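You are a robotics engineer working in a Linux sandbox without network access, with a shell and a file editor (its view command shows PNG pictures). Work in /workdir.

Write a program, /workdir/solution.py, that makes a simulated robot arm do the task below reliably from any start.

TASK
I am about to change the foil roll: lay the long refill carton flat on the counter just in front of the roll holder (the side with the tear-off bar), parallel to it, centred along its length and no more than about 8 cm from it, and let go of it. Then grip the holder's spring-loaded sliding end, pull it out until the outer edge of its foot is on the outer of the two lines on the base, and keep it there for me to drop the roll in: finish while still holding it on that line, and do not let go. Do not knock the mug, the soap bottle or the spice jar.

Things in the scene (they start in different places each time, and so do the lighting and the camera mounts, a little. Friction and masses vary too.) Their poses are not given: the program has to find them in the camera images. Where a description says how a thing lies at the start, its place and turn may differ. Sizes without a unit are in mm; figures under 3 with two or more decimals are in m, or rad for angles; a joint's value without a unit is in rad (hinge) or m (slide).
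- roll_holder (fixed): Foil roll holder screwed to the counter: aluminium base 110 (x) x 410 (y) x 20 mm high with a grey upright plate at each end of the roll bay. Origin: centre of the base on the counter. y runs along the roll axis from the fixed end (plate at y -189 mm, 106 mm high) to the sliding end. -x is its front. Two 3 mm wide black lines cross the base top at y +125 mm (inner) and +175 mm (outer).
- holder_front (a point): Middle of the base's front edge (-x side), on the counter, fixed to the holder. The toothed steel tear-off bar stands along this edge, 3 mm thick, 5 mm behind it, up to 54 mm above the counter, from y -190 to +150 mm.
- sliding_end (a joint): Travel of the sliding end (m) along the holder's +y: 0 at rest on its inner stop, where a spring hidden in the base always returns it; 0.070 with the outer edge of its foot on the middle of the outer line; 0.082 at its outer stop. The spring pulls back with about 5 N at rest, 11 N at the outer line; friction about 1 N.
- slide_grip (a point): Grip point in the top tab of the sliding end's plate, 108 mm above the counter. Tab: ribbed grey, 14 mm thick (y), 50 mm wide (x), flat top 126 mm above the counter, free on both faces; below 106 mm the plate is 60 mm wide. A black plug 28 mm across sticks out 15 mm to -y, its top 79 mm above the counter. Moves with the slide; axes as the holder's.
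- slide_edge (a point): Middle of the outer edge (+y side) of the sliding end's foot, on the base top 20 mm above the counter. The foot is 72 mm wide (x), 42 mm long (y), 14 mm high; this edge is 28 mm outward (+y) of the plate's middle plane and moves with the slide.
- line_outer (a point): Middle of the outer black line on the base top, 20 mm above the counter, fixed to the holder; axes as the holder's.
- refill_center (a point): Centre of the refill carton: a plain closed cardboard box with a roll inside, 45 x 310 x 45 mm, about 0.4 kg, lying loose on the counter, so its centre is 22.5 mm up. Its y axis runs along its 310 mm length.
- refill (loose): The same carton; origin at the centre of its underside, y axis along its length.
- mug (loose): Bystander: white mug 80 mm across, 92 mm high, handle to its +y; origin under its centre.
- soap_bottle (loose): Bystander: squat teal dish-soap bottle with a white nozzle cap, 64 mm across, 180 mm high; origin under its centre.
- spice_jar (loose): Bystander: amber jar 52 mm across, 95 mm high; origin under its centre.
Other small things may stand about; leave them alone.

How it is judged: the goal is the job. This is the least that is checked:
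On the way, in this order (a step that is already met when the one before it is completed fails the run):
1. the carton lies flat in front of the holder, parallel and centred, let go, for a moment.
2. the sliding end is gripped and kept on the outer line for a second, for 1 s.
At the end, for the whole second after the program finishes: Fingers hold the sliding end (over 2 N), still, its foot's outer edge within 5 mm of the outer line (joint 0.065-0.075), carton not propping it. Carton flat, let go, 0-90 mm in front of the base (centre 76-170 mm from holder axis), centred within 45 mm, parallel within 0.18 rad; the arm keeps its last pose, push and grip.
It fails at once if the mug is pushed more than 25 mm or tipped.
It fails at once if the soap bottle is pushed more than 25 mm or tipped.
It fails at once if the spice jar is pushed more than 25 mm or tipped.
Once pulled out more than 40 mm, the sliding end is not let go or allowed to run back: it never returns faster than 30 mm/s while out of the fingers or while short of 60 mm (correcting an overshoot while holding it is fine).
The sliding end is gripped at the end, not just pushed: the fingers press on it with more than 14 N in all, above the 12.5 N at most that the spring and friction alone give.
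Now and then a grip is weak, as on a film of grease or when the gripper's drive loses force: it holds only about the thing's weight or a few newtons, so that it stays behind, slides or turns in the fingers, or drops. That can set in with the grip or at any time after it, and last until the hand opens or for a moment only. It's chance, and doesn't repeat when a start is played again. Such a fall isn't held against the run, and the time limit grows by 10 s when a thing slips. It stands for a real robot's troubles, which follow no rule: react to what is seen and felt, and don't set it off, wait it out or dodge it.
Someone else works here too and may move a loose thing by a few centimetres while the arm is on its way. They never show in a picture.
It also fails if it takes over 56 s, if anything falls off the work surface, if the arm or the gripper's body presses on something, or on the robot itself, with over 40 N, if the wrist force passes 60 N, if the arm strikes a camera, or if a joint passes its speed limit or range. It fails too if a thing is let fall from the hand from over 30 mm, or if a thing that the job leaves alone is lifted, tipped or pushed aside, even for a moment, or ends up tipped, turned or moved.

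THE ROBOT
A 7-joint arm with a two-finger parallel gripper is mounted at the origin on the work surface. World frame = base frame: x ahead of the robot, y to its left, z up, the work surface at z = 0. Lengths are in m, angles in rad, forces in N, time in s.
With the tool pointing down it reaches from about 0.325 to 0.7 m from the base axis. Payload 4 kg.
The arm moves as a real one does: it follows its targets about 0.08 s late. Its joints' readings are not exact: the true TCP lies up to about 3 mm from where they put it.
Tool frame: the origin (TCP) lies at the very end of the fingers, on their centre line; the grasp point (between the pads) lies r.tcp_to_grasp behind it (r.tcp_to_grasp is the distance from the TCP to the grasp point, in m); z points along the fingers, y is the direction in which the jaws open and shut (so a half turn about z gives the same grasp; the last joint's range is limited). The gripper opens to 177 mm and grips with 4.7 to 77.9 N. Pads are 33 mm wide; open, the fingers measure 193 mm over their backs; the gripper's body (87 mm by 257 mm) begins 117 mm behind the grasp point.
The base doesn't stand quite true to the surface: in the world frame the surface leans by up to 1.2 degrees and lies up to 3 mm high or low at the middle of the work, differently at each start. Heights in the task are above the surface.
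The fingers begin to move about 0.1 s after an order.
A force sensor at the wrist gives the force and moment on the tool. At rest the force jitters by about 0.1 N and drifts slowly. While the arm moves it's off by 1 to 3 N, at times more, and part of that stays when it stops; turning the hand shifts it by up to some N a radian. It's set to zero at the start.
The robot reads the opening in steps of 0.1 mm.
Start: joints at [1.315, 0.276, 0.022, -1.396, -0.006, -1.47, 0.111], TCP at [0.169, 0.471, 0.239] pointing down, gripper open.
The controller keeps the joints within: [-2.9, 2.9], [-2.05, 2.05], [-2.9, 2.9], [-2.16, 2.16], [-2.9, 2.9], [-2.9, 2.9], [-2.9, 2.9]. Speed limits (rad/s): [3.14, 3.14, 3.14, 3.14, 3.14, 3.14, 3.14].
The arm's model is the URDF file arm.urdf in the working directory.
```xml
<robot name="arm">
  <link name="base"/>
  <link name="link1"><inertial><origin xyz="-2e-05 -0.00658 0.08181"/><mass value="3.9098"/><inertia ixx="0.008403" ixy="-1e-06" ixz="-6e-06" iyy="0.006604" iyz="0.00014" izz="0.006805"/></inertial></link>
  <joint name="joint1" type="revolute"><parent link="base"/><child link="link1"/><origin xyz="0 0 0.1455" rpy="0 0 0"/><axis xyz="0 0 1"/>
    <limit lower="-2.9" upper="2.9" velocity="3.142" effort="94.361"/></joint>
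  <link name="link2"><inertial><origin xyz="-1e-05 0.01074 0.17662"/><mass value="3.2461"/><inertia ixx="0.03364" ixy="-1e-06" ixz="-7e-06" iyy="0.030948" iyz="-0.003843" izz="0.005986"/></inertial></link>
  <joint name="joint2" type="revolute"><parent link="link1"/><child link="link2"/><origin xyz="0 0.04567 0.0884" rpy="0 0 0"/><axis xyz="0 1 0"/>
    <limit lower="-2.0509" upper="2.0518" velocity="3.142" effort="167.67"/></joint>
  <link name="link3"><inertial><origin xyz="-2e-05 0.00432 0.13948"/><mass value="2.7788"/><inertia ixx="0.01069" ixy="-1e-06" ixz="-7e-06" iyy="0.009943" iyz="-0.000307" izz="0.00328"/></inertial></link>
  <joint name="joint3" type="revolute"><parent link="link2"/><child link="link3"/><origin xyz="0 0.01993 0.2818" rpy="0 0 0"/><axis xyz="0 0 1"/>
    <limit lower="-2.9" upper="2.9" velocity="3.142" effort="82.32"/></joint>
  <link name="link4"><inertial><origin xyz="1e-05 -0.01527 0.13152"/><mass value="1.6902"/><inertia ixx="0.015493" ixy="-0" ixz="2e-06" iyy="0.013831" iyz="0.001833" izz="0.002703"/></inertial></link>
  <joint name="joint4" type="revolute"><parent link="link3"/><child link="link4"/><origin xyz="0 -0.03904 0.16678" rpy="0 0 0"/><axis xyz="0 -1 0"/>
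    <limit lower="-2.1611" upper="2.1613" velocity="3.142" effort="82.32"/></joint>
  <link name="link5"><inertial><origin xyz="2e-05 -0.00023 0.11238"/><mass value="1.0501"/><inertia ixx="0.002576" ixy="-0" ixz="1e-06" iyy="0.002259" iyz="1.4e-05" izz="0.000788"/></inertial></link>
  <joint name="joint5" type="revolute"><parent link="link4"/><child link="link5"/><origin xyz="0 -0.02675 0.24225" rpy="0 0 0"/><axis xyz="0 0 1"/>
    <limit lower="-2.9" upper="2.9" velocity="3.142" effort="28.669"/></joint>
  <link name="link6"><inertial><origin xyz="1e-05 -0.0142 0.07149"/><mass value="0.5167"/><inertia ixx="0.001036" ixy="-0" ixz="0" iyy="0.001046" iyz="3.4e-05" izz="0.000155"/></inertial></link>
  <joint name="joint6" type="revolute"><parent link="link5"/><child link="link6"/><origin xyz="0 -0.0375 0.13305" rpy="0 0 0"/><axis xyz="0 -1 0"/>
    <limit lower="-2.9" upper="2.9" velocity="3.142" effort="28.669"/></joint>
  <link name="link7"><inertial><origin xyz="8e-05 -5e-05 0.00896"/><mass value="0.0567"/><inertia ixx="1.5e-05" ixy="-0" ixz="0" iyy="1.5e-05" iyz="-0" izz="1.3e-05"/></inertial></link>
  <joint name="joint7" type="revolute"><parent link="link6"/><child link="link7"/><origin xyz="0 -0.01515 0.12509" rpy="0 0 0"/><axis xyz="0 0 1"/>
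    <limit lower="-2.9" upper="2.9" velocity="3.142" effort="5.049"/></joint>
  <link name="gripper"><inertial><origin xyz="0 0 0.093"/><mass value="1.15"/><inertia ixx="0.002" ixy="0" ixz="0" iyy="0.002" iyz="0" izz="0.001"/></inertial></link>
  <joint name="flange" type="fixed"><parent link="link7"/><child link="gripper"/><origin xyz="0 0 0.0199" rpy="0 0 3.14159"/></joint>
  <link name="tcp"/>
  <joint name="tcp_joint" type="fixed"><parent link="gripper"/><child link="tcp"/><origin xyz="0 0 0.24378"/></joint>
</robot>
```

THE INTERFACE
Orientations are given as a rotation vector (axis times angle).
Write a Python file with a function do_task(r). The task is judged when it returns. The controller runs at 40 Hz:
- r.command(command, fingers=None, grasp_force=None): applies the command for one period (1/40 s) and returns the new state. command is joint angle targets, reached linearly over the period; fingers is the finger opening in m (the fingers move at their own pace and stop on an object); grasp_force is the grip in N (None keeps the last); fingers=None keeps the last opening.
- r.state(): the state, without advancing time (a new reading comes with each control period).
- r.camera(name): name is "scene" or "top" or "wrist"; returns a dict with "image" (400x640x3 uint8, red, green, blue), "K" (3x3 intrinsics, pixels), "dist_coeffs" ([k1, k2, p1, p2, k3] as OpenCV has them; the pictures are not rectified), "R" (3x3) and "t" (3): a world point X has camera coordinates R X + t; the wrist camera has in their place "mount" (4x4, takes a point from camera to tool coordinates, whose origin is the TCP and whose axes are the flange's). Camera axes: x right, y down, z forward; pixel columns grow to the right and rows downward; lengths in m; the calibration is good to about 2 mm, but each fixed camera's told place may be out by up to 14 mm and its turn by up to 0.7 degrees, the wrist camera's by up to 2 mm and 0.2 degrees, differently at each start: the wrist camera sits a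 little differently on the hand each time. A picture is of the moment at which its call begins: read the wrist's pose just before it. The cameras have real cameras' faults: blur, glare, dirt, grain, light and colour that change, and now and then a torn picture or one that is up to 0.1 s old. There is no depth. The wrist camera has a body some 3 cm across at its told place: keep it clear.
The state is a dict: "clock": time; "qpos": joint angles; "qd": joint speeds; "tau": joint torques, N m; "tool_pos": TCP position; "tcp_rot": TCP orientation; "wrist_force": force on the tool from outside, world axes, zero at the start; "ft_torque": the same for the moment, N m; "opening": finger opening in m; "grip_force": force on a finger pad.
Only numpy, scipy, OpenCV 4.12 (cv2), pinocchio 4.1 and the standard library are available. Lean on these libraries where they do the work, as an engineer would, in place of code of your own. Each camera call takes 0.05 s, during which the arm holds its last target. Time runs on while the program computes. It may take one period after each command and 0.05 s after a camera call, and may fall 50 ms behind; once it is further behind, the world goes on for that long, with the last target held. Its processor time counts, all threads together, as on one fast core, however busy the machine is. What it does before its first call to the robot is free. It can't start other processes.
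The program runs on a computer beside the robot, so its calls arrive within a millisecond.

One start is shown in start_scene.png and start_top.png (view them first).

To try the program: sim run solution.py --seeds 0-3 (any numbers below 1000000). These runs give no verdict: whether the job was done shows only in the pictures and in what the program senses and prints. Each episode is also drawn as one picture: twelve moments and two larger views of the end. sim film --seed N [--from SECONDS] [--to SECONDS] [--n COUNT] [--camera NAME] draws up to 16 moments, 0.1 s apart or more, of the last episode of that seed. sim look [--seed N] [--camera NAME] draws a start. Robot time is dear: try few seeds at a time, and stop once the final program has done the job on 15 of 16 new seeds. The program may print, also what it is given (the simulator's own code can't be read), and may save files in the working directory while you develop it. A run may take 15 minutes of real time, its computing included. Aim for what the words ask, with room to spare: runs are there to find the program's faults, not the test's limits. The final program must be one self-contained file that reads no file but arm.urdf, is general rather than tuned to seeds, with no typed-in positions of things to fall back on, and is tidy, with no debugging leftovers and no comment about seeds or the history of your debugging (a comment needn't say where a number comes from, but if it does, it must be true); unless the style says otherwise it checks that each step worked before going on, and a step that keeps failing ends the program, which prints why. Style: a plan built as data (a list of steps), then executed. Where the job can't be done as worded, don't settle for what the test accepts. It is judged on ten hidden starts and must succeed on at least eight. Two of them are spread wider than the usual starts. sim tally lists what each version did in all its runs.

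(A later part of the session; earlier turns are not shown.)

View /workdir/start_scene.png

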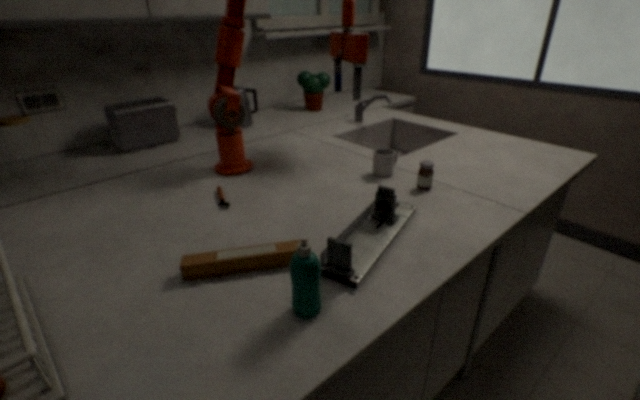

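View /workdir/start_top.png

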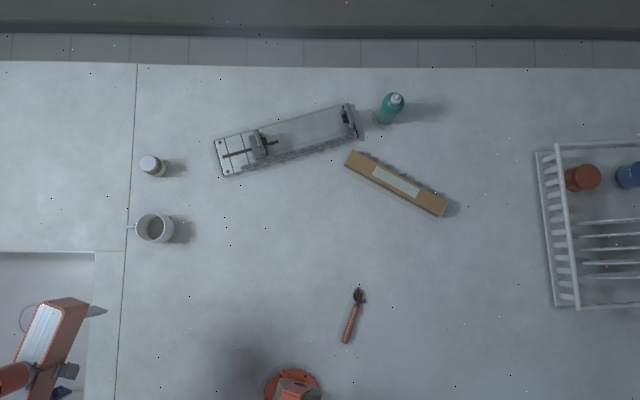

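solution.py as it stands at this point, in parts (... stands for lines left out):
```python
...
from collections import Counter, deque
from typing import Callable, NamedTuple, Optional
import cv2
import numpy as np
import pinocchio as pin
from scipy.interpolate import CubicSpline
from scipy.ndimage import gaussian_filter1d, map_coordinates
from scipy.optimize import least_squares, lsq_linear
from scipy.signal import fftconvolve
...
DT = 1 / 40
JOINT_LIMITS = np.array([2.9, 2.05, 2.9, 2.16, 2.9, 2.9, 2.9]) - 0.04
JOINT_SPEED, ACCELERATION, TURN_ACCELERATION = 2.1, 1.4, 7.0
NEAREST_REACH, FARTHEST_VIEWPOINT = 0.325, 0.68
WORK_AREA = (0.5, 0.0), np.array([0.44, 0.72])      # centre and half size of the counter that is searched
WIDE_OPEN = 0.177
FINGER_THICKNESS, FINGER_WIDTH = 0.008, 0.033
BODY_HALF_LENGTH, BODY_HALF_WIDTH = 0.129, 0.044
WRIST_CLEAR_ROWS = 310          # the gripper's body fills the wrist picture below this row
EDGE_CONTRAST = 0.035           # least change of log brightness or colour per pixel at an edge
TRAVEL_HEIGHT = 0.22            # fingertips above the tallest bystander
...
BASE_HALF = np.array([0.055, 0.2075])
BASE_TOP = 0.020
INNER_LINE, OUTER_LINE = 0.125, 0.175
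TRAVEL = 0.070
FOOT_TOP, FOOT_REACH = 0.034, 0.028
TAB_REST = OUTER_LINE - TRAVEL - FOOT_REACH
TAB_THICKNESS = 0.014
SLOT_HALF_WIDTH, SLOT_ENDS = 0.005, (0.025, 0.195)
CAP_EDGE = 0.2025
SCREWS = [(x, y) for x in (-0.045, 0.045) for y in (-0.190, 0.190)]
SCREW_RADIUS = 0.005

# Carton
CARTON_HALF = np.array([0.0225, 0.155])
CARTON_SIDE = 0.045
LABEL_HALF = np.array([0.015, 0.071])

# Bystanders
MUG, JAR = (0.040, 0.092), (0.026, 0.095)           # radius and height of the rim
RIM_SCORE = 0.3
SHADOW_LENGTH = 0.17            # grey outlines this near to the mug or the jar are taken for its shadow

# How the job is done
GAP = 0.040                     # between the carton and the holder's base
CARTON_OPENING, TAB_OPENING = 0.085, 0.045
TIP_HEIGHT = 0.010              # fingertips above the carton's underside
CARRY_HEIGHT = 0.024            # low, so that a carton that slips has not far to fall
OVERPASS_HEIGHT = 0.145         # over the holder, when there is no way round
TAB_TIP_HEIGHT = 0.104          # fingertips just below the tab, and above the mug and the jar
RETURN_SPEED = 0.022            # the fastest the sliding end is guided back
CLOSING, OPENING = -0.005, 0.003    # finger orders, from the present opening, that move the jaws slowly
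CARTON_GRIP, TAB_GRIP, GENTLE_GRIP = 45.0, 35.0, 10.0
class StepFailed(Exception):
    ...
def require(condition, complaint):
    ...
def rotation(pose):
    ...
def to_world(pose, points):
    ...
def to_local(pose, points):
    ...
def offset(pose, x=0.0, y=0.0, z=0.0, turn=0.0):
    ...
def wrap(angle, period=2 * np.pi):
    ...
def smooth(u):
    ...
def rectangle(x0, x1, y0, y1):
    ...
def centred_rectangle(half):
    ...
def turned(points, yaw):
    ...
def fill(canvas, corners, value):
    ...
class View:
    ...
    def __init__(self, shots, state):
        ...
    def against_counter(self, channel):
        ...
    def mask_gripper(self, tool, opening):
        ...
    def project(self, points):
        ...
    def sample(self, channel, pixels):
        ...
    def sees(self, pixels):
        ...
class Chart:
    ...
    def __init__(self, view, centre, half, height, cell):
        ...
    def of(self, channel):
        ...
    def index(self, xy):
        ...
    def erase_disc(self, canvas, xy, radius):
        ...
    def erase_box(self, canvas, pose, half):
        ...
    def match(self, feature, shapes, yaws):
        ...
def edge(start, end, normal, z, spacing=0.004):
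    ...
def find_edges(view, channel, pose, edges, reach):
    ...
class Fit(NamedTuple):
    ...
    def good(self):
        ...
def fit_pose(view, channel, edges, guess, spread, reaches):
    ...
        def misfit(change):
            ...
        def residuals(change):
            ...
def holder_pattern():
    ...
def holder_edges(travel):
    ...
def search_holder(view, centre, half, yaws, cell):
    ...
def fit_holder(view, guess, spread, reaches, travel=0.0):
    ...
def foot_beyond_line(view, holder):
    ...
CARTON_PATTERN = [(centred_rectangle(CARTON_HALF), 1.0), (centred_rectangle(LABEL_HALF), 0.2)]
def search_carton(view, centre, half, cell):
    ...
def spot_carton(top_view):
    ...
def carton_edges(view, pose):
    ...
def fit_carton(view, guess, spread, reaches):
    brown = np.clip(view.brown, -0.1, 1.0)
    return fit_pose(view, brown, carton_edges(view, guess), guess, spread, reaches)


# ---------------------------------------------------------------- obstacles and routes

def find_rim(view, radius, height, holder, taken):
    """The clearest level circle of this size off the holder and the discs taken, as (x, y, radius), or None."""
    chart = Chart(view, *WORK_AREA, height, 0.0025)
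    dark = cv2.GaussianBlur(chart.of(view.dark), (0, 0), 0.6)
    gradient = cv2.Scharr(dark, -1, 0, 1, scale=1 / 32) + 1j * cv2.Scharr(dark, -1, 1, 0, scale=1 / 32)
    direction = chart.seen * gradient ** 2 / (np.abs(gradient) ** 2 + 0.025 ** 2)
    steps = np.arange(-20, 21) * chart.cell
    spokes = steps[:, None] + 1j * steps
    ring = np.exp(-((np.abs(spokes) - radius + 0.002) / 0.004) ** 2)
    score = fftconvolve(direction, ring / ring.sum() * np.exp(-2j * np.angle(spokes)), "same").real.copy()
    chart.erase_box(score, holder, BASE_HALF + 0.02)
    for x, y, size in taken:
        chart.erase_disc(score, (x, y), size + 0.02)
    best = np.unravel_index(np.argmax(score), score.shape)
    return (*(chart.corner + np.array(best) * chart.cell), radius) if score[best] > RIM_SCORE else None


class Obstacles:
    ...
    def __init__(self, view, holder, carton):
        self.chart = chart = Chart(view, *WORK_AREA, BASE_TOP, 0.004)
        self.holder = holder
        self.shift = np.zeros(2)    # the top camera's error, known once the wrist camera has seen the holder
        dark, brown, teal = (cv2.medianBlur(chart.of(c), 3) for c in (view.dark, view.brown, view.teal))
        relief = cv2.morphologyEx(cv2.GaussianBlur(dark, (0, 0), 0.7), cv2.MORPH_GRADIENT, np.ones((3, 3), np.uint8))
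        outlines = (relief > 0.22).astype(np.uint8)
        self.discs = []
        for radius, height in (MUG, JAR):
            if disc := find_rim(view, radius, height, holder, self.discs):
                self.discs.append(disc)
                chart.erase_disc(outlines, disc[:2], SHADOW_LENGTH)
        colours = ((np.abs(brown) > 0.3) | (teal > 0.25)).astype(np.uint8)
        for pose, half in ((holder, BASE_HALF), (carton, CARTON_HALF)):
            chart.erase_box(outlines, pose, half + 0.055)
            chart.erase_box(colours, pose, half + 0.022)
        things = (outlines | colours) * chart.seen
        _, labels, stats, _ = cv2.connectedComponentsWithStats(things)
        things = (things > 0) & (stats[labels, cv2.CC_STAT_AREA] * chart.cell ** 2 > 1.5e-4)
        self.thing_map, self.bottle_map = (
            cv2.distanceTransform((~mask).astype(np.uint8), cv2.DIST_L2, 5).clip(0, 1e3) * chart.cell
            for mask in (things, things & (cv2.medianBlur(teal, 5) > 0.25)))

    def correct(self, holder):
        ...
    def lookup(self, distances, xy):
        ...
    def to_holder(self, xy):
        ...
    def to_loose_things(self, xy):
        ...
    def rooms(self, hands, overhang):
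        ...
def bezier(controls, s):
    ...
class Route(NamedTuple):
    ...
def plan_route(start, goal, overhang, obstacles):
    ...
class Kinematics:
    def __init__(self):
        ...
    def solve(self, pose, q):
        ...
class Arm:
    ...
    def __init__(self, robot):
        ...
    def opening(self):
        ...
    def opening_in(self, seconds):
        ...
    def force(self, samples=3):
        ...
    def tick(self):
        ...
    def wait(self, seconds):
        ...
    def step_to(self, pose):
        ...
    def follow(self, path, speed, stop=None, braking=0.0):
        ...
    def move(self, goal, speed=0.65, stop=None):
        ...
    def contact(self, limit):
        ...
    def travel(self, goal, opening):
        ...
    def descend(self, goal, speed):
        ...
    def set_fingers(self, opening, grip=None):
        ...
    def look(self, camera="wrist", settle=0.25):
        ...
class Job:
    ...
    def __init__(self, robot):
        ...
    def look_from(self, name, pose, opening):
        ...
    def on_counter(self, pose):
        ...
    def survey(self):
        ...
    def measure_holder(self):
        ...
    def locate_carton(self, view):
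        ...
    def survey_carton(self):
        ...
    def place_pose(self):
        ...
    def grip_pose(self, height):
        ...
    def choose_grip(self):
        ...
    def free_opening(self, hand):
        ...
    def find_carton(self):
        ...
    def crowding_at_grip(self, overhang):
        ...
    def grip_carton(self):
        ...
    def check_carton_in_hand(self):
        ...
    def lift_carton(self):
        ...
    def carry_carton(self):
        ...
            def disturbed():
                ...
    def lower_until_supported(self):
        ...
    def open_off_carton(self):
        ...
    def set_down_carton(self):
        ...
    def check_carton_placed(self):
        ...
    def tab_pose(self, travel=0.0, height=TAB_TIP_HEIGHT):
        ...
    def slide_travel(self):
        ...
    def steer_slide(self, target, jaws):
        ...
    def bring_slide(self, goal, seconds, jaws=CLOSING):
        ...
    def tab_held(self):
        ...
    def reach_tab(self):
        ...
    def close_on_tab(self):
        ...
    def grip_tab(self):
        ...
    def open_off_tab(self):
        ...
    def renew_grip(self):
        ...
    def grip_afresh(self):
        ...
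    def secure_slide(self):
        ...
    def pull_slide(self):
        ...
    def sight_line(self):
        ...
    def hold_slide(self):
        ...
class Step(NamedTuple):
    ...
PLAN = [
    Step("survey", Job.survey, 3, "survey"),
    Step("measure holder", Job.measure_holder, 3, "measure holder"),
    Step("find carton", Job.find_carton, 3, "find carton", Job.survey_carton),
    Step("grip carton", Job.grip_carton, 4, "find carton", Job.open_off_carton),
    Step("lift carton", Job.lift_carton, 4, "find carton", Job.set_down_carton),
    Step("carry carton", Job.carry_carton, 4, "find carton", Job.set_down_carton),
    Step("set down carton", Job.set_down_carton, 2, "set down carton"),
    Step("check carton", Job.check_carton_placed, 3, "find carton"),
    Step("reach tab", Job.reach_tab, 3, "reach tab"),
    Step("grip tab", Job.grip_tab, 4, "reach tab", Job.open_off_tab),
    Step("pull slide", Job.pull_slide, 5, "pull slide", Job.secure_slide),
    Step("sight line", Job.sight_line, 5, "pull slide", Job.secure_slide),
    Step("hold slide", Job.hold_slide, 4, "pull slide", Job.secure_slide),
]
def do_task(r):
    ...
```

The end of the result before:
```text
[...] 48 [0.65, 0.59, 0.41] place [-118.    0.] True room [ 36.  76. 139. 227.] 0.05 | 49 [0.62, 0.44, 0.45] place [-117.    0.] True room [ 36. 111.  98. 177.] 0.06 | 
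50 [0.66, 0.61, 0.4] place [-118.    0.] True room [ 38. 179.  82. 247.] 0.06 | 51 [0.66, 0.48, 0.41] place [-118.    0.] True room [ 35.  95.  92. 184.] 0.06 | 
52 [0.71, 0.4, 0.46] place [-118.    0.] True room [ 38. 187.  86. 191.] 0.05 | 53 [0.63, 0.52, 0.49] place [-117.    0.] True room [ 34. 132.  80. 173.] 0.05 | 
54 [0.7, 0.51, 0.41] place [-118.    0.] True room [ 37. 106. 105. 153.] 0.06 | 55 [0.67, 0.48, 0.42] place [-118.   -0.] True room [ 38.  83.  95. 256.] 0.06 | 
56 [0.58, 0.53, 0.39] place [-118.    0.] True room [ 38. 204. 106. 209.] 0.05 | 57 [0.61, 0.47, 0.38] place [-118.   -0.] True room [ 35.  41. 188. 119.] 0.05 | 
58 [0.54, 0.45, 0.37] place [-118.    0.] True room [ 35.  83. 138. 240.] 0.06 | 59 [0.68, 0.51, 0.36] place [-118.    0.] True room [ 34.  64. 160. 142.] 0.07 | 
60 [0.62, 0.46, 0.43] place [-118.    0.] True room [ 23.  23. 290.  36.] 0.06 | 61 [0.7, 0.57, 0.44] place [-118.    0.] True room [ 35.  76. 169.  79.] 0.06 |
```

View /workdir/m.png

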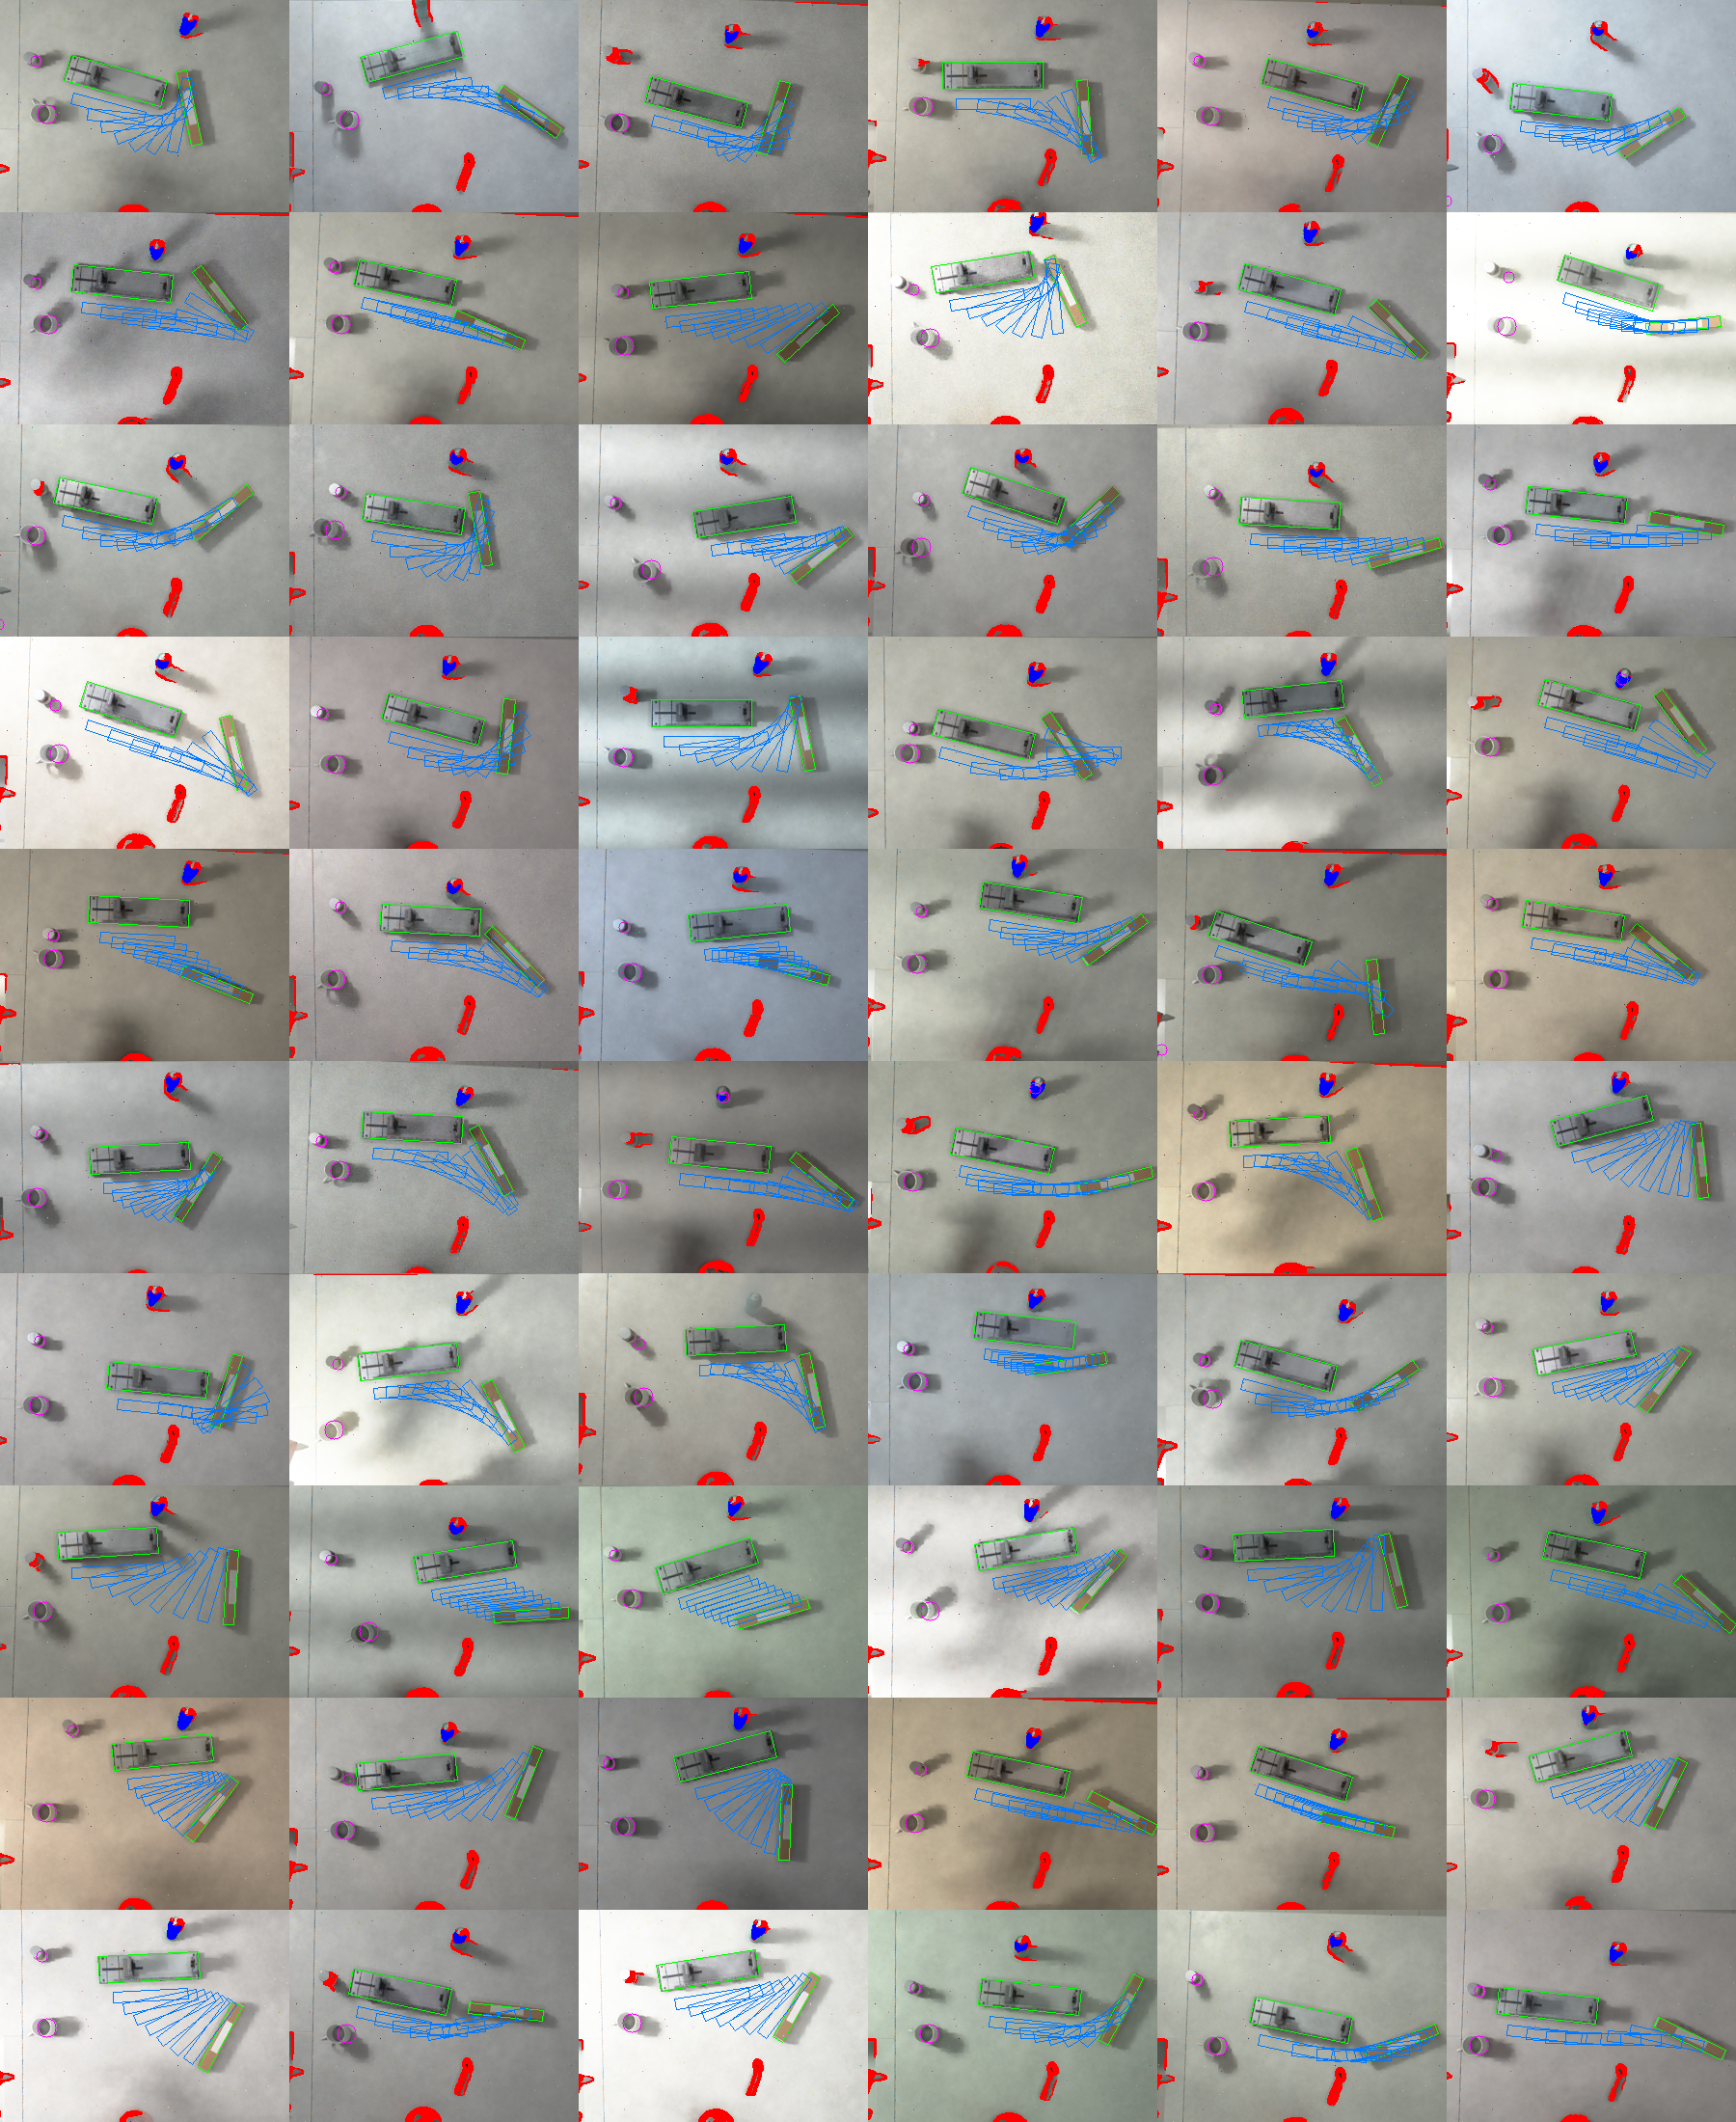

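```bash
cd /workdir; python3 - <<'E'
s=open('solution.py').read()
def rep(a,b):
    global s
    assert s.count(a)==1,a
    s=s.replace(a,b)
rep('''def find_rim(view, radius, height, holder, taken):
    """The clearest level circle of this size off the holder and the discs taken, as (x, y, radius), or None."""''','''def find_rim(view, radius, height, boxes, discs):
    """The clearest level circle of this size outside the known boxes and discs, as [(x, y, radius)] or []."""''')
rep("    chart.erase_box(score, holder, BASE_HALF + 0.02)\n    for x, y, size in taken:\n","    for pose, half in boxes:\n        chart.erase_box(score, pose, half + 0.03)\n    for x, y, size in discs:\n")
rep("return (*(chart.corner + np.array(best) * chart.cell), radius) if score[best] > RIM_SCORE else None","return [(*(chart.corner + np.array(best) * chart.cell), radius)] if score[best] > RIM_SCORE else []")
a=s.index("        self.discs = []\n");b=s.index("            chart.erase_box(outlines")
s=s[:a]+'''        colours = ((np.abs(brown) > 0.3) | (teal > 0.25)).astype(np.uint8)
        boxes = [(holder, BASE_HALF), (carton, CARTON_HALF)]
        mug = find_rim(view, *MUG, boxes, [])
        self.discs = mug + find_rim(view, *JAR, boxes, mug)
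        for x, y, _ in mug:
            chart.erase_disc(outlines, (x, y), SHADOW_LENGTH)
        for pose, half in boxes:
'''+s[b:]
rep("this near to the mug or the jar are","this near to the mug are")
rep("RIM_SCORE = 0.3\n","RIM_SCORE = 0.35                # least match of a circle to count as one of them\n")
rep("MUG, JAR = (0.040, 0.092), (0.026, 0.095)           # radius","MUG, JAR = (0.040, 0.092), (0.026, 0.095)   # radius")
open('solution.py','w').write(s)
E
python3 dev/t2.py | grep -vc True; awk 'length>120' solution.py; sim run solution.py --seeds 28; sim run solution.py --seeds 200-207
```

```text
0
seed 28: ran (26.74 s, 0.59 s of it while the program computed)
  peaks (forces smoothed over 0.04 s; joint_speed as a share of its limit): {'wrist_N': 15.92, 'joint_speed': 0.66}
  printed:
    Carton: 35 mm in front, 2 mm off centre, 0.009 rad off parallel
    Foot: +0.4 mm from the middle of the outer line
    Done after 25.4 s: the sliding end is held on the outer line
seed 28 drawn, picture: /workdir/pics/film_42_28.png
1 run
seed 200: ran (26.25 s, 0.6 s of it while the program computed)
  peaks (forces smoothed over 0.04 s; joint_speed as a share of its limit): {'wrist_N': 12.87, 'joint_speed': 0.66}
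  printed:
    Carton: 44 mm in front, -0 mm off centre, 0.002 rad off parallel
    Foot: +0.4 mm from the middle of the outer line
    Done after 24.9 s: the sliding end is held on the outer line
seed 201: ran (24.22 s, 0.55 s of it while the program computed)
  peaks (forces smoothed over 0.04 s; joint_speed as a share of its limit): {'wrist_N': 13.3, 'joint_speed': 0.66}
  printed:
    Carton: 43 mm in front, 0 mm off centre, 0.001 rad off parallel
    Foot: -0.4 mm from the middle of the outer line
    Done after 22.9 s: the sliding end is held on the outer line
seed 202: ran (26.48 s, 0.66 s of it while the program computed)
  peaks (forces smoothed over 0.04 s; joint_speed as a share of its limit): {'wrist_N': 14.43, 'joint_speed': 0.66}
  printed:
    Carton: 47 mm in front, 7 mm off centre, 0.005 rad off parallel
    Foot: +0.2 mm from the middle of the outer line
    Done after 25.2 s: the sliding end is held on the outer line
seed 203: ran (32.73 s, 0.81 s of it while the program computed)
  peaks (forces smoothed over 0.04 s; joint_speed as a share of its limit): {'wrist_N': 12.28, 'joint_speed': 0.66}; upsets: ['refill was moved 23 mm at 4.7 s']
  printed:
    5.5 s: 'grip carton' failed: the carton is no longer where it was seen
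    Carton: 45 mm in front, -1 mm off centre, 0.002 rad off parallel
    Foot: -1.8 mm from the middle of the outer line
    28.7 s: 'sight line' failed: the foot is not on the line yet
    Foot: -0.1 mm from the middle of the outer line
    Done after 31.4 s: the sliding end is held on the outer line
seed 204: ran (25.75 s, 0.6 s of it while the program computed)
  peaks (forces smoothed over 0.04 s; joint_speed as a share of its limit): {'wrist_N': 12.61, 'joint_speed': 0.66}
  printed:
    Carton: 44 mm in front, -1 mm off centre, 0.009 rad off parallel
    Foot: +0.9 mm from the middle of the outer line
    Done after 24.4 s: the sliding end is held on the outer line
seed 205: ran (25.64 s, 0.64 s of it while the program computed)
  peaks (forces smoothed over 0.04 s; joint_speed as a share of its limit): {'wrist_N': 12.53, 'joint_speed': 0.66}; upsets: ['refill was moved 21 mm at 3.6 s']
  printed:
    Carton: 43 mm in front, 1 mm off centre, 0.001 rad off parallel
    Foot: +0.2 mm from the middle of the outer line
    Done after 24.3 s: the sliding end is held on the outer line
seed 206: ran (28.82 s, 0.77 s of it while the program computed)
  peaks (forces smoothed over 0.04 s; joint_speed as a share of its limit): {'wrist_N': 12.38, 'joint_speed': 0.66}; upsets: ['refill was moved 22 mm at 4.9 s']
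  printed:
    5.8 s: 'grip carton' failed: the carton is no longer where it was seen
    Carton: 43 mm in front, 0 mm off centre, 0.006 rad off parallel
    Foot: -0.5 mm from the middle of the outer line
    Done after 27.5 s: the sliding end is held on the outer line
seed 207: ran (33.83 s, 0.68 s of it while the program computed)
  peaks (forces smoothed over 0.04 s; joint_speed as a share of its limit): {'wrist_N': 14.56, 'joint_speed': 0.66}; upsets: ['refill was moved 16 mm at 3.5 s']
  printed:
    9.2 s: 'lift carton' failed: the carton has slipped in the fingers
    Carton: 43 mm in front, 3 mm off centre, -0.000 rad off parallel
    Foot: +0.9 mm from the middle of the outer line
    Done after 32.5 s: the sliding end is held on the outer line
seed 200 drawn, picture: /workdir/pics/film_50_200.png
seed 201 drawn, picture: /workdir/pics/film_50_201.png
seed 202 drawn, picture: /workdir/pics/film_50_202.png
seed 203 drawn, picture: /workdir/pics/film_50_203.png
seed 204 drawn, picture: /workdir/pics/film_50_204.png
seed 205 drawn, picture: /workdir/pics/film_50_205.png
seed 206 drawn, picture: /workdir/pics/film_50_206.png
seed 207 drawn, picture: /workdir/pics/film_50_207.png
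8 run
```

```bash
cd /workdir; sim film --seed 207 --from 7.6 --to 10.6 --n 12 --camera wrist | sed 's/picture: //' > dev/f.txt; cp $(cat dev/f.txt) m.png
```

View /workdir/m.png

View /workdir/pics/film_50_207.png

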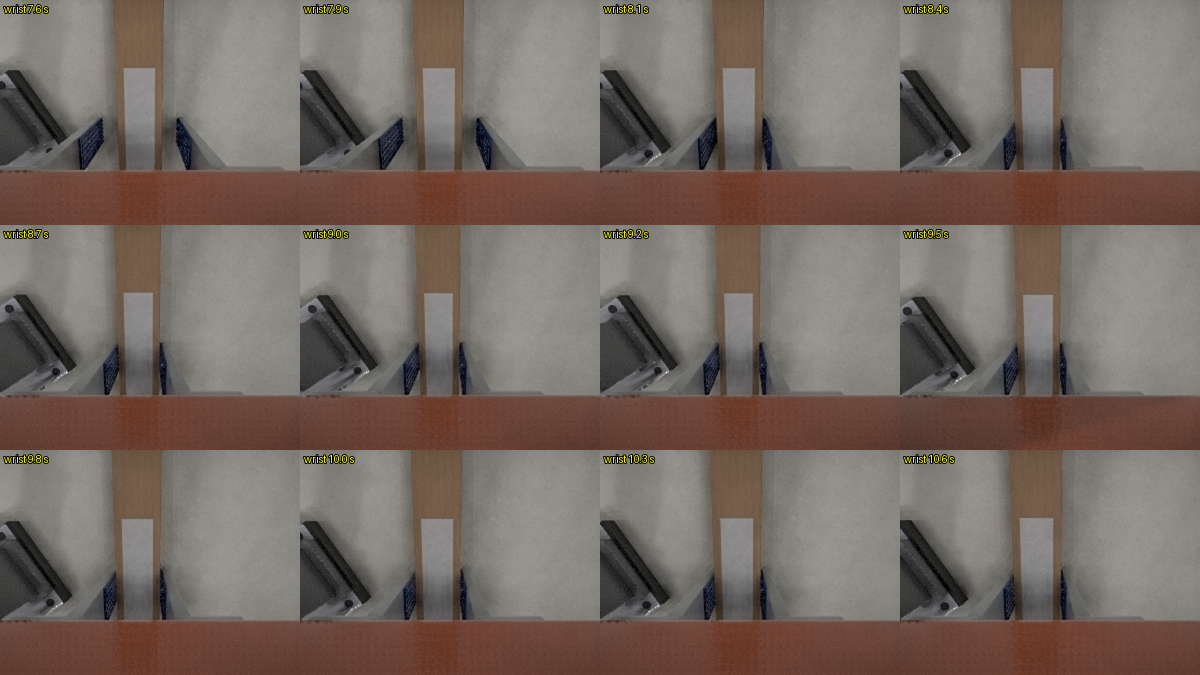

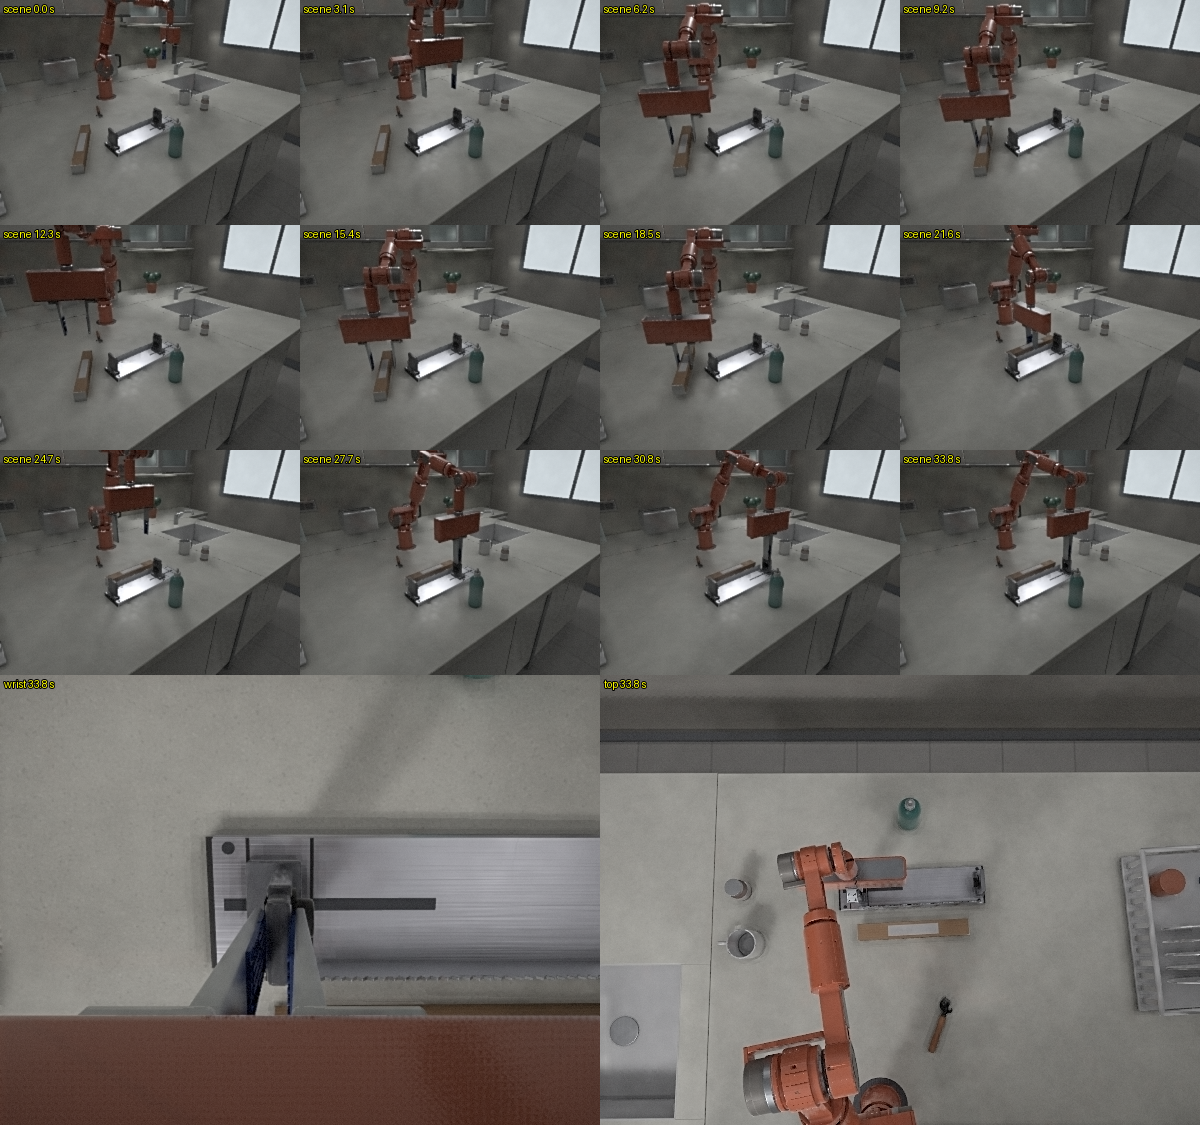

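```bash
cd /workdir; sim run solution.py --seeds 208-215 | tee dev/final2.txt; sim tally solution.py; python3 - <<'E'
import cv2,numpy as np,glob
ims=[]
for s in range(200,216):
    f=sorted(glob.glob(f'pics/film_*_{s}.png'))[-1];im=cv2.imread(f)
    w=cv2.resize(im[810:990,180:340],(240,270),interpolation=cv2.INTER_CUBIC);t=im[760:1030,690:1090][:, :390]
    o=np.hstack([w,t]).copy();cv2.putText(o,str(s),(4,20),0,.7,(0,255,255),2);ims.append(o)
ims+=[ims[0]*0]*2
cv2.imwrite('m.png',np.vstack([np.hstack(ims[i*3:i*3+3]) for i in range(6)]))
E
```

View /workdir/m.png

```text
seed 208: ran (28.03 s, 0.46 s of it while the program computed)
  peaks (forces smoothed over 0.04 s; joint_speed as a share of its limit): {'wrist_N': 12.17, 'joint_speed': 0.66}
  printed:
    Carton: 43 mm in front, 2 mm off centre, 0.005 rad off parallel
    Foot: -1.7 mm from the middle of the outer line
    24.0 s: 'sight line' failed: the foot is not on the line yet
    Foot: -0.0 mm from the middle of the outer line
    Done after 26.7 s: the sliding end is held on the outer line
seed 209: ran (26.19 s, 0.64 s of it while the program computed)
  peaks (forces smoothed over 0.04 s; joint_speed as a share of its limit): {'wrist_N': 14.72, 'joint_speed': 0.66}
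  printed:
    Carton: 44 mm in front, -1 mm off centre, 0.004 rad off parallel
    Foot: +0.4 mm from the middle of the outer line
    Done after 24.9 s: the sliding end is held on the outer line
seed 210: ran (27.05 s, 0.62 s of it while the program computed)
  peaks (forces smoothed over 0.04 s; joint_speed as a share of its limit): {'wrist_N': 12.41, 'joint_speed': 0.66}; upsets: ['refill was moved 23 mm at 3.6 s']
  printed:
    Carton: 45 mm in front, -13 mm off centre, 0.006 rad off parallel
    Foot: -1.3 mm from the middle of the outer line
    23.0 s: 'sight line' failed: the foot is not on the line yet
    Foot: -0.2 mm from the middle of the outer line
    Done after 25.8 s: the sliding end is held on the outer line
seed 211: ran (31.07 s, 0.59 s of it while the program computed)
  peaks (forces smoothed over 0.04 s; joint_speed as a share of its limit): {'wrist_N': 12.32, 'joint_speed': 0.68}; upsets: ['refill was moved 22 mm at 4.8 s']
  printed:
    5.7 s: 'grip carton' failed: the carton is no longer where it was seen
    Carton: 43 mm in front, 1 mm off centre, 0.002 rad off parallel
    Foot: +0.5 mm from the middle of the outer line
    Done after 29.8 s: the sliding end is held on the outer line
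seed 212: ran (25.57 s, 0.54 s of it while the program computed)
  peaks (forces smoothed over 0.04 s; joint_speed as a share of its limit): {'wrist_N': 12.95, 'joint_speed': 0.66}
  printed:
    Carton: 48 mm in front, -2 mm off centre, 0.004 rad off parallel
    Foot: +1.1 mm from the middle of the outer line
    Done after 24.3 s: the sliding end is held on the outer line
seed 213: ran (26.53 s, 0.56 s of it while the program computed)
  peaks (forces smoothed over 0.04 s; joint_speed as a share of its limit): {'wrist_N': 12.18, 'joint_speed': 0.66}
  printed:
    Carton: 44 mm in front, -2 mm off centre, 0.001 rad off parallel
    Foot: -0.5 mm from the middle of the outer line
    Done after 25.2 s: the sliding end is held on the outer line
seed 214: ran (26.2 s, 0.65 s of it while the program computed)
  peaks (forces smoothed over 0.04 s; joint_speed as a share of its limit): {'wrist_N': 13.4, 'joint_speed': 0.66}; upsets: ['refill was moved 24 mm at 3.8 s']
  printed:
    Carton: 42 mm in front, -1 mm off centre, 0.001 rad off parallel
    Foot: -1.1 mm from the middle of the outer line
    Done after 24.9 s: the sliding end is held on the outer line
seed 215: ran (25.29 s, 0.62 s of it while the program computed)
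  peaks (forces smoothed over 0.04 s; joint_speed as a share of its limit): {'wrist_N': 14.44, 'joint_speed': 0.66}; upsets: ['refill was moved 25 mm at 3.8 s']
  printed:
    Carton: 42 mm in front, 0 mm off centre, 0.003 rad off parallel
    Foot: -0.5 mm from the middle of the outer line
    Done after 24.0 s: the sliding end is held on the outer line
seed 208 drawn, picture: /workdir/pics/film_58_208.png
seed 209 drawn, picture: /workdir/pics/film_58_209.png
seed 210 drawn, picture: /workdir/pics/film_58_210.png
seed 211 drawn, picture: /workdir/pics/film_58_211.png
seed 212 drawn, picture: /workdir/pics/film_58_212.png
seed 213 drawn, picture: /workdir/pics/film_58_213.png
seed 214 drawn, picture: /workdir/pics/film_58_214.png
seed 215 drawn, picture: /workdir/pics/film_58_215.png
8 run
versions 1-29: 30 runs
version 30, dev/r_120.py: 1 runs, on seeds 120; peak wrist force 14 N, highest fall 0 mm, largest shift of a thing to be left alone 0 mm
version 31, dev/r_124.py: 1 runs, on seeds 124; peak wrist force 13 N, highest fall 0 mm, largest shift of a thing to be left alone 0 mm
version 32, dev/r_123.py: 1 runs, on seeds 123; peak wrist force 23 N, highest fall 0 mm, largest shift of a thing to be left alone 0 mm
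version 33, dev/r_122.py: 1 runs, on seeds 122; peak wrist force 13 N, highest fall 0 mm, largest shift of a thing to be left alone 0 mm
version 34, dev/r_124.py: 1 runs, on seeds 124; peak wrist force 16 N, highest fall 0 mm, largest shift of a thing to be left alone 0 mm
version 35, dev/r_120.py: 1 runs, on seeds 120; peak wrist force 24 N, highest fall 0 mm, largest shift of a thing to be left alone 0 mm
version 36, dev/r_123.py: 1 runs, on seeds 123; peak wrist force 14 N, highest fall 0 mm, largest shift of a thing to be left alone 0 mm
version 37, dev/r_58.py: 1 runs, on seeds 58; peak wrist force 15 N, highest fall 0 mm, largest shift of a thing to be left alone 0 mm
version 38, dev/r_27.py: 1 runs, on seeds 27; peak wrist force 12 N, highest fall 0 mm, largest shift of a thing to be left alone 0 mm
version 39, dev/r_123.py: 1 runs, on seeds 123; peak wrist force 18 N, highest fall 0 mm, largest shift of a thing to be left alone 0 mm
version 40, dev/r_28.py: 1 runs, on seeds 28; peak wrist force 16 N, highest fall 0 mm, largest shift of a thing to be left alone 0 mm
version 41, solution.py as it stands: 17 runs, on seeds 28,200-215; peak wrist force 16 N, highest fall 0 mm, largest shift of a thing to be left alone 0 mm
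```

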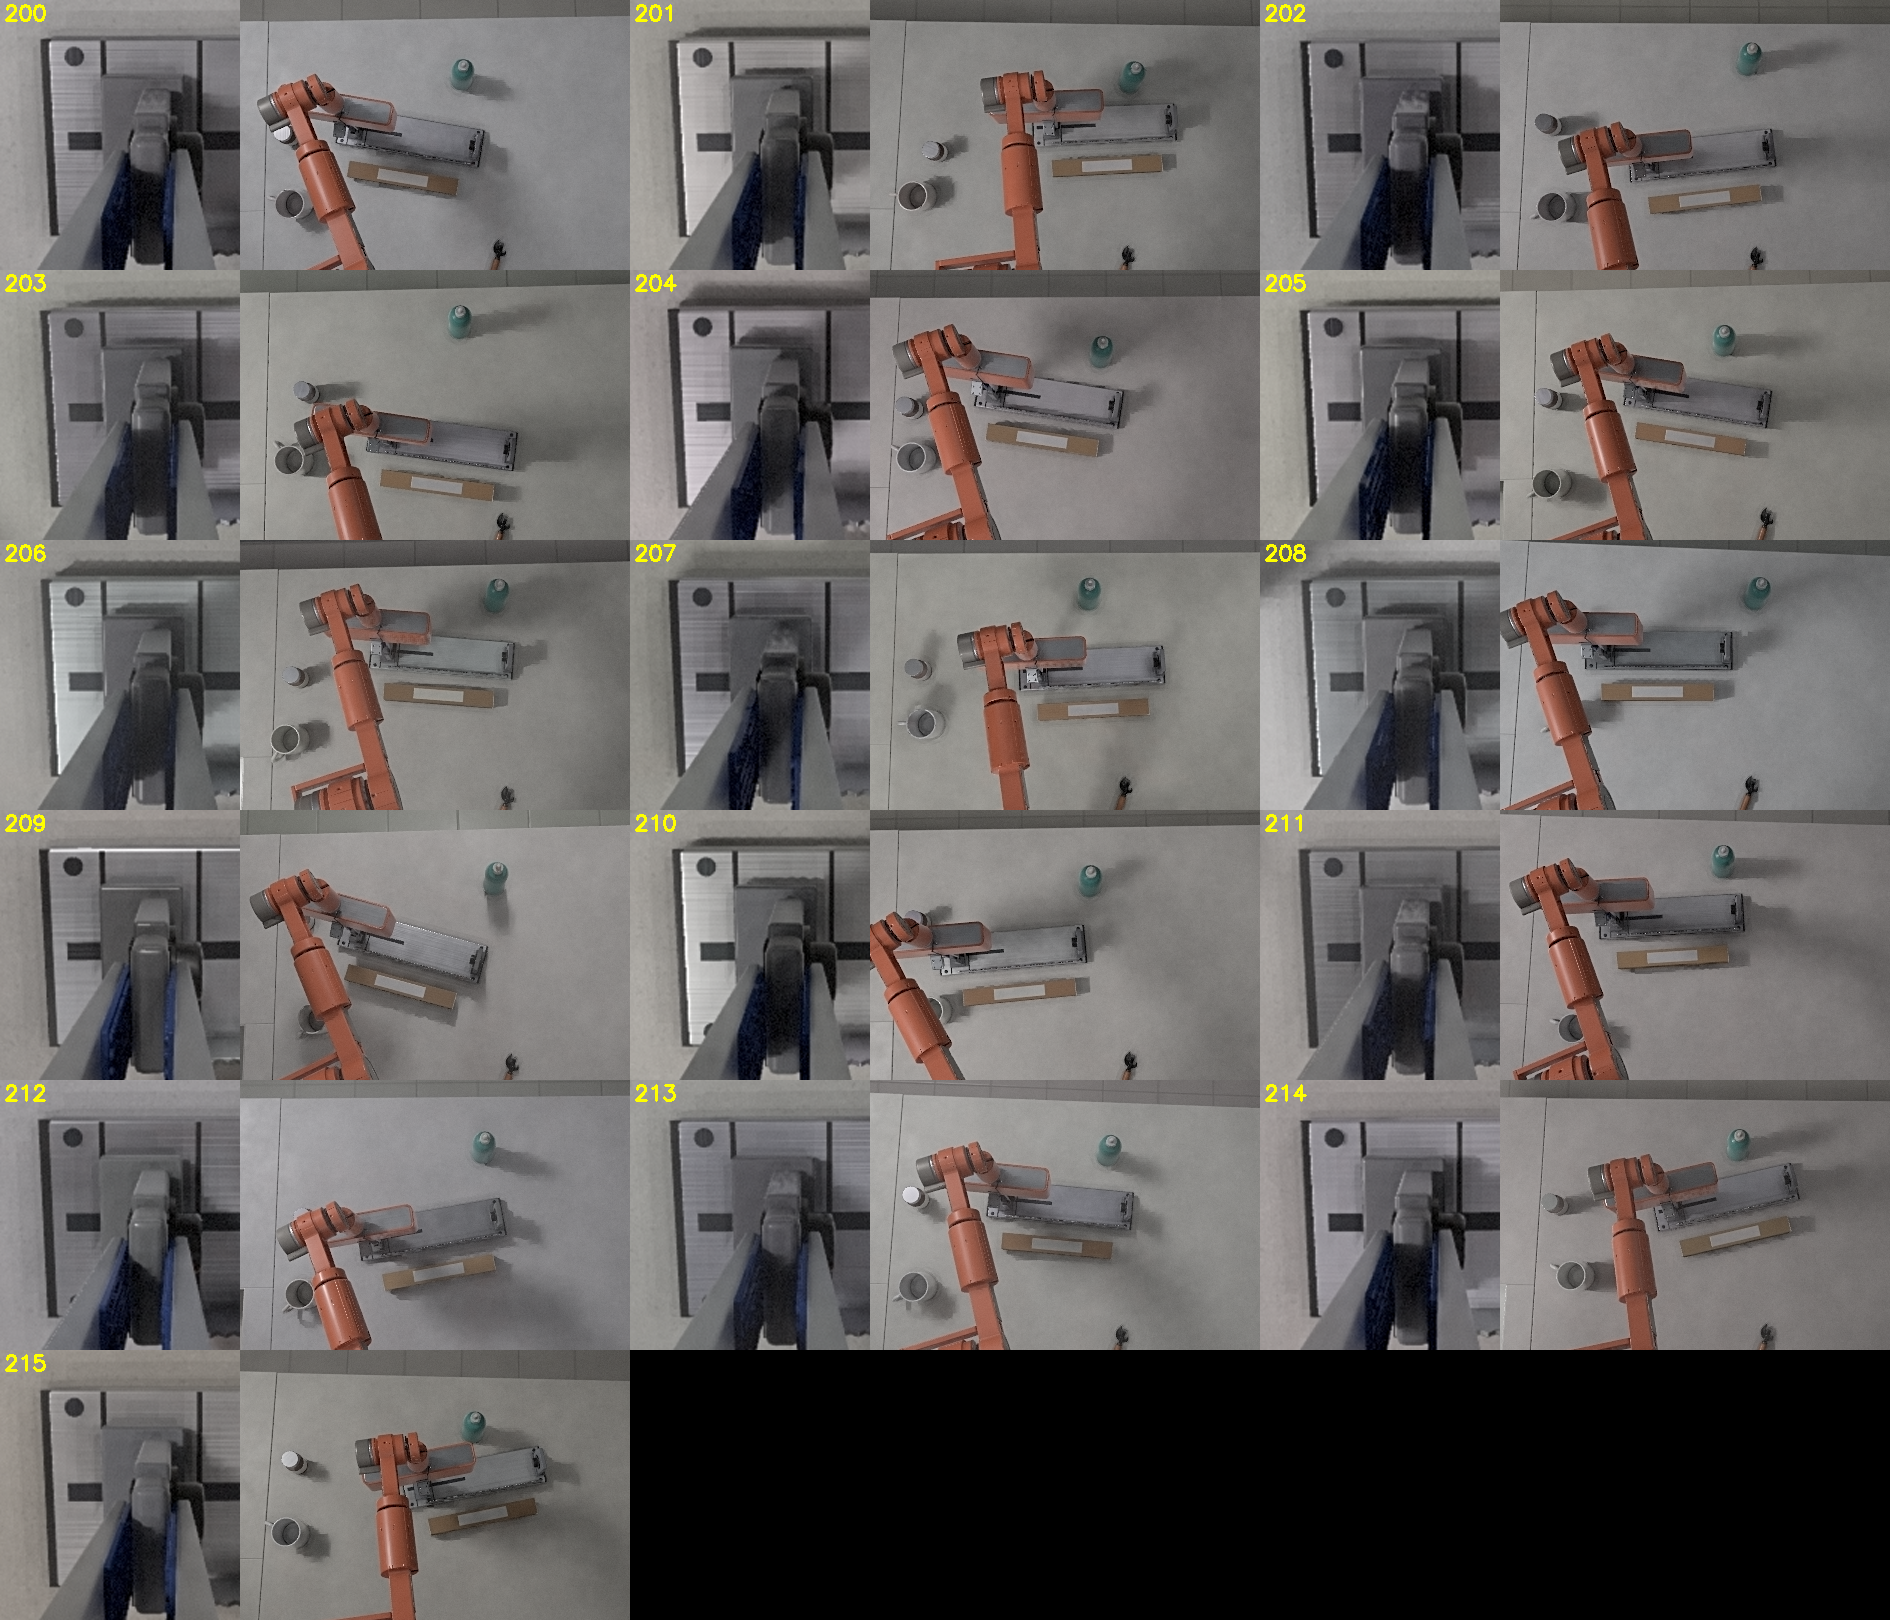

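```bash
cd /workdir; python3 - <<'E'
import re,ast
s=open('solution.py').read()
names=set(re.findall(r'\b[A-Z][A-Z_]{2,}\b',s))|set(re.findall(r'def (\w+)',s))
print('used once:',[n for n in names if len(re.findall(r'\b'+n+r'\b',s))<2], len(s.splitlines()),'lines')
E
grep -niE 'seed|debug|pickle|open\(' solution.py; tail -42 solution.py; rm -f m.png m0.png m1.png
```

```text
used once: ['INTER_NEAREST', 'TM_CCOEFF_NORMED', 'INTER_AREA', 'MORPH_TOPHAT', 'CC_STAT_AREA', 'BORDER_REPLICATE', 'INTER_LINEAR', 'LOCAL_WORLD_ALIGNED', 'MORPH_GRADIENT'] 984 lines
    resume: str                         # the step to go back to after a failure
    recover: Optional[Callable] = None  # what to do first


PLAN = [
    Step("survey", Job.survey, 3, "survey"),
    Step("measure holder", Job.measure_holder, 3, "measure holder"),
    Step("find carton", Job.find_carton, 3, "find carton", Job.survey_carton),
    Step("grip carton", Job.grip_carton, 4, "find carton", Job.open_off_carton),
    Step("lift carton", Job.lift_carton, 4, "find carton", Job.set_down_carton),
    Step("carry carton", Job.carry_carton, 4, "find carton", Job.set_down_carton),
    Step("set down carton", Job.set_down_carton, 2, "set down carton"),
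    Step("check carton", Job.check_carton_placed, 3, "find carton"),
    Step("reach tab", Job.reach_tab, 3, "reach tab"),
    Step("grip tab", Job.grip_tab, 4, "reach tab", Job.open_off_tab),
    Step("pull slide", Job.pull_slide, 5, "pull slide", Job.secure_slide),
    Step("sight line", Job.sight_line, 5, "pull slide", Job.secure_slide),
    Step("hold slide", Job.hold_slide, 4, "pull slide", Job.secure_slide),
]


def do_task(r):
    job = Job(r)
    names = [step.name for step in PLAN]
    failures, index = Counter(), 0
    while index < len(PLAN):
        step = PLAN[index]
        try:
            step.action(job)
            index += 1
        except StepFailed as reason:
            failures[step.name] += 1
            print(f"{r.state()['clock']:.1f} s: '{step.name}' failed: {reason}")
            try:
                if step.recover:
                    step.recover(job)
                require(failures[step.name] < step.tries, f"'{step.name}' failed {step.tries} times")
            except StepFailed as reason:
                print(f"Giving up: {reason}")
                return
            index = names.index(step.resume)
    print(f"Done after {r.state()['clock']:.1f} s: the sliding end is held on the outer line")
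```

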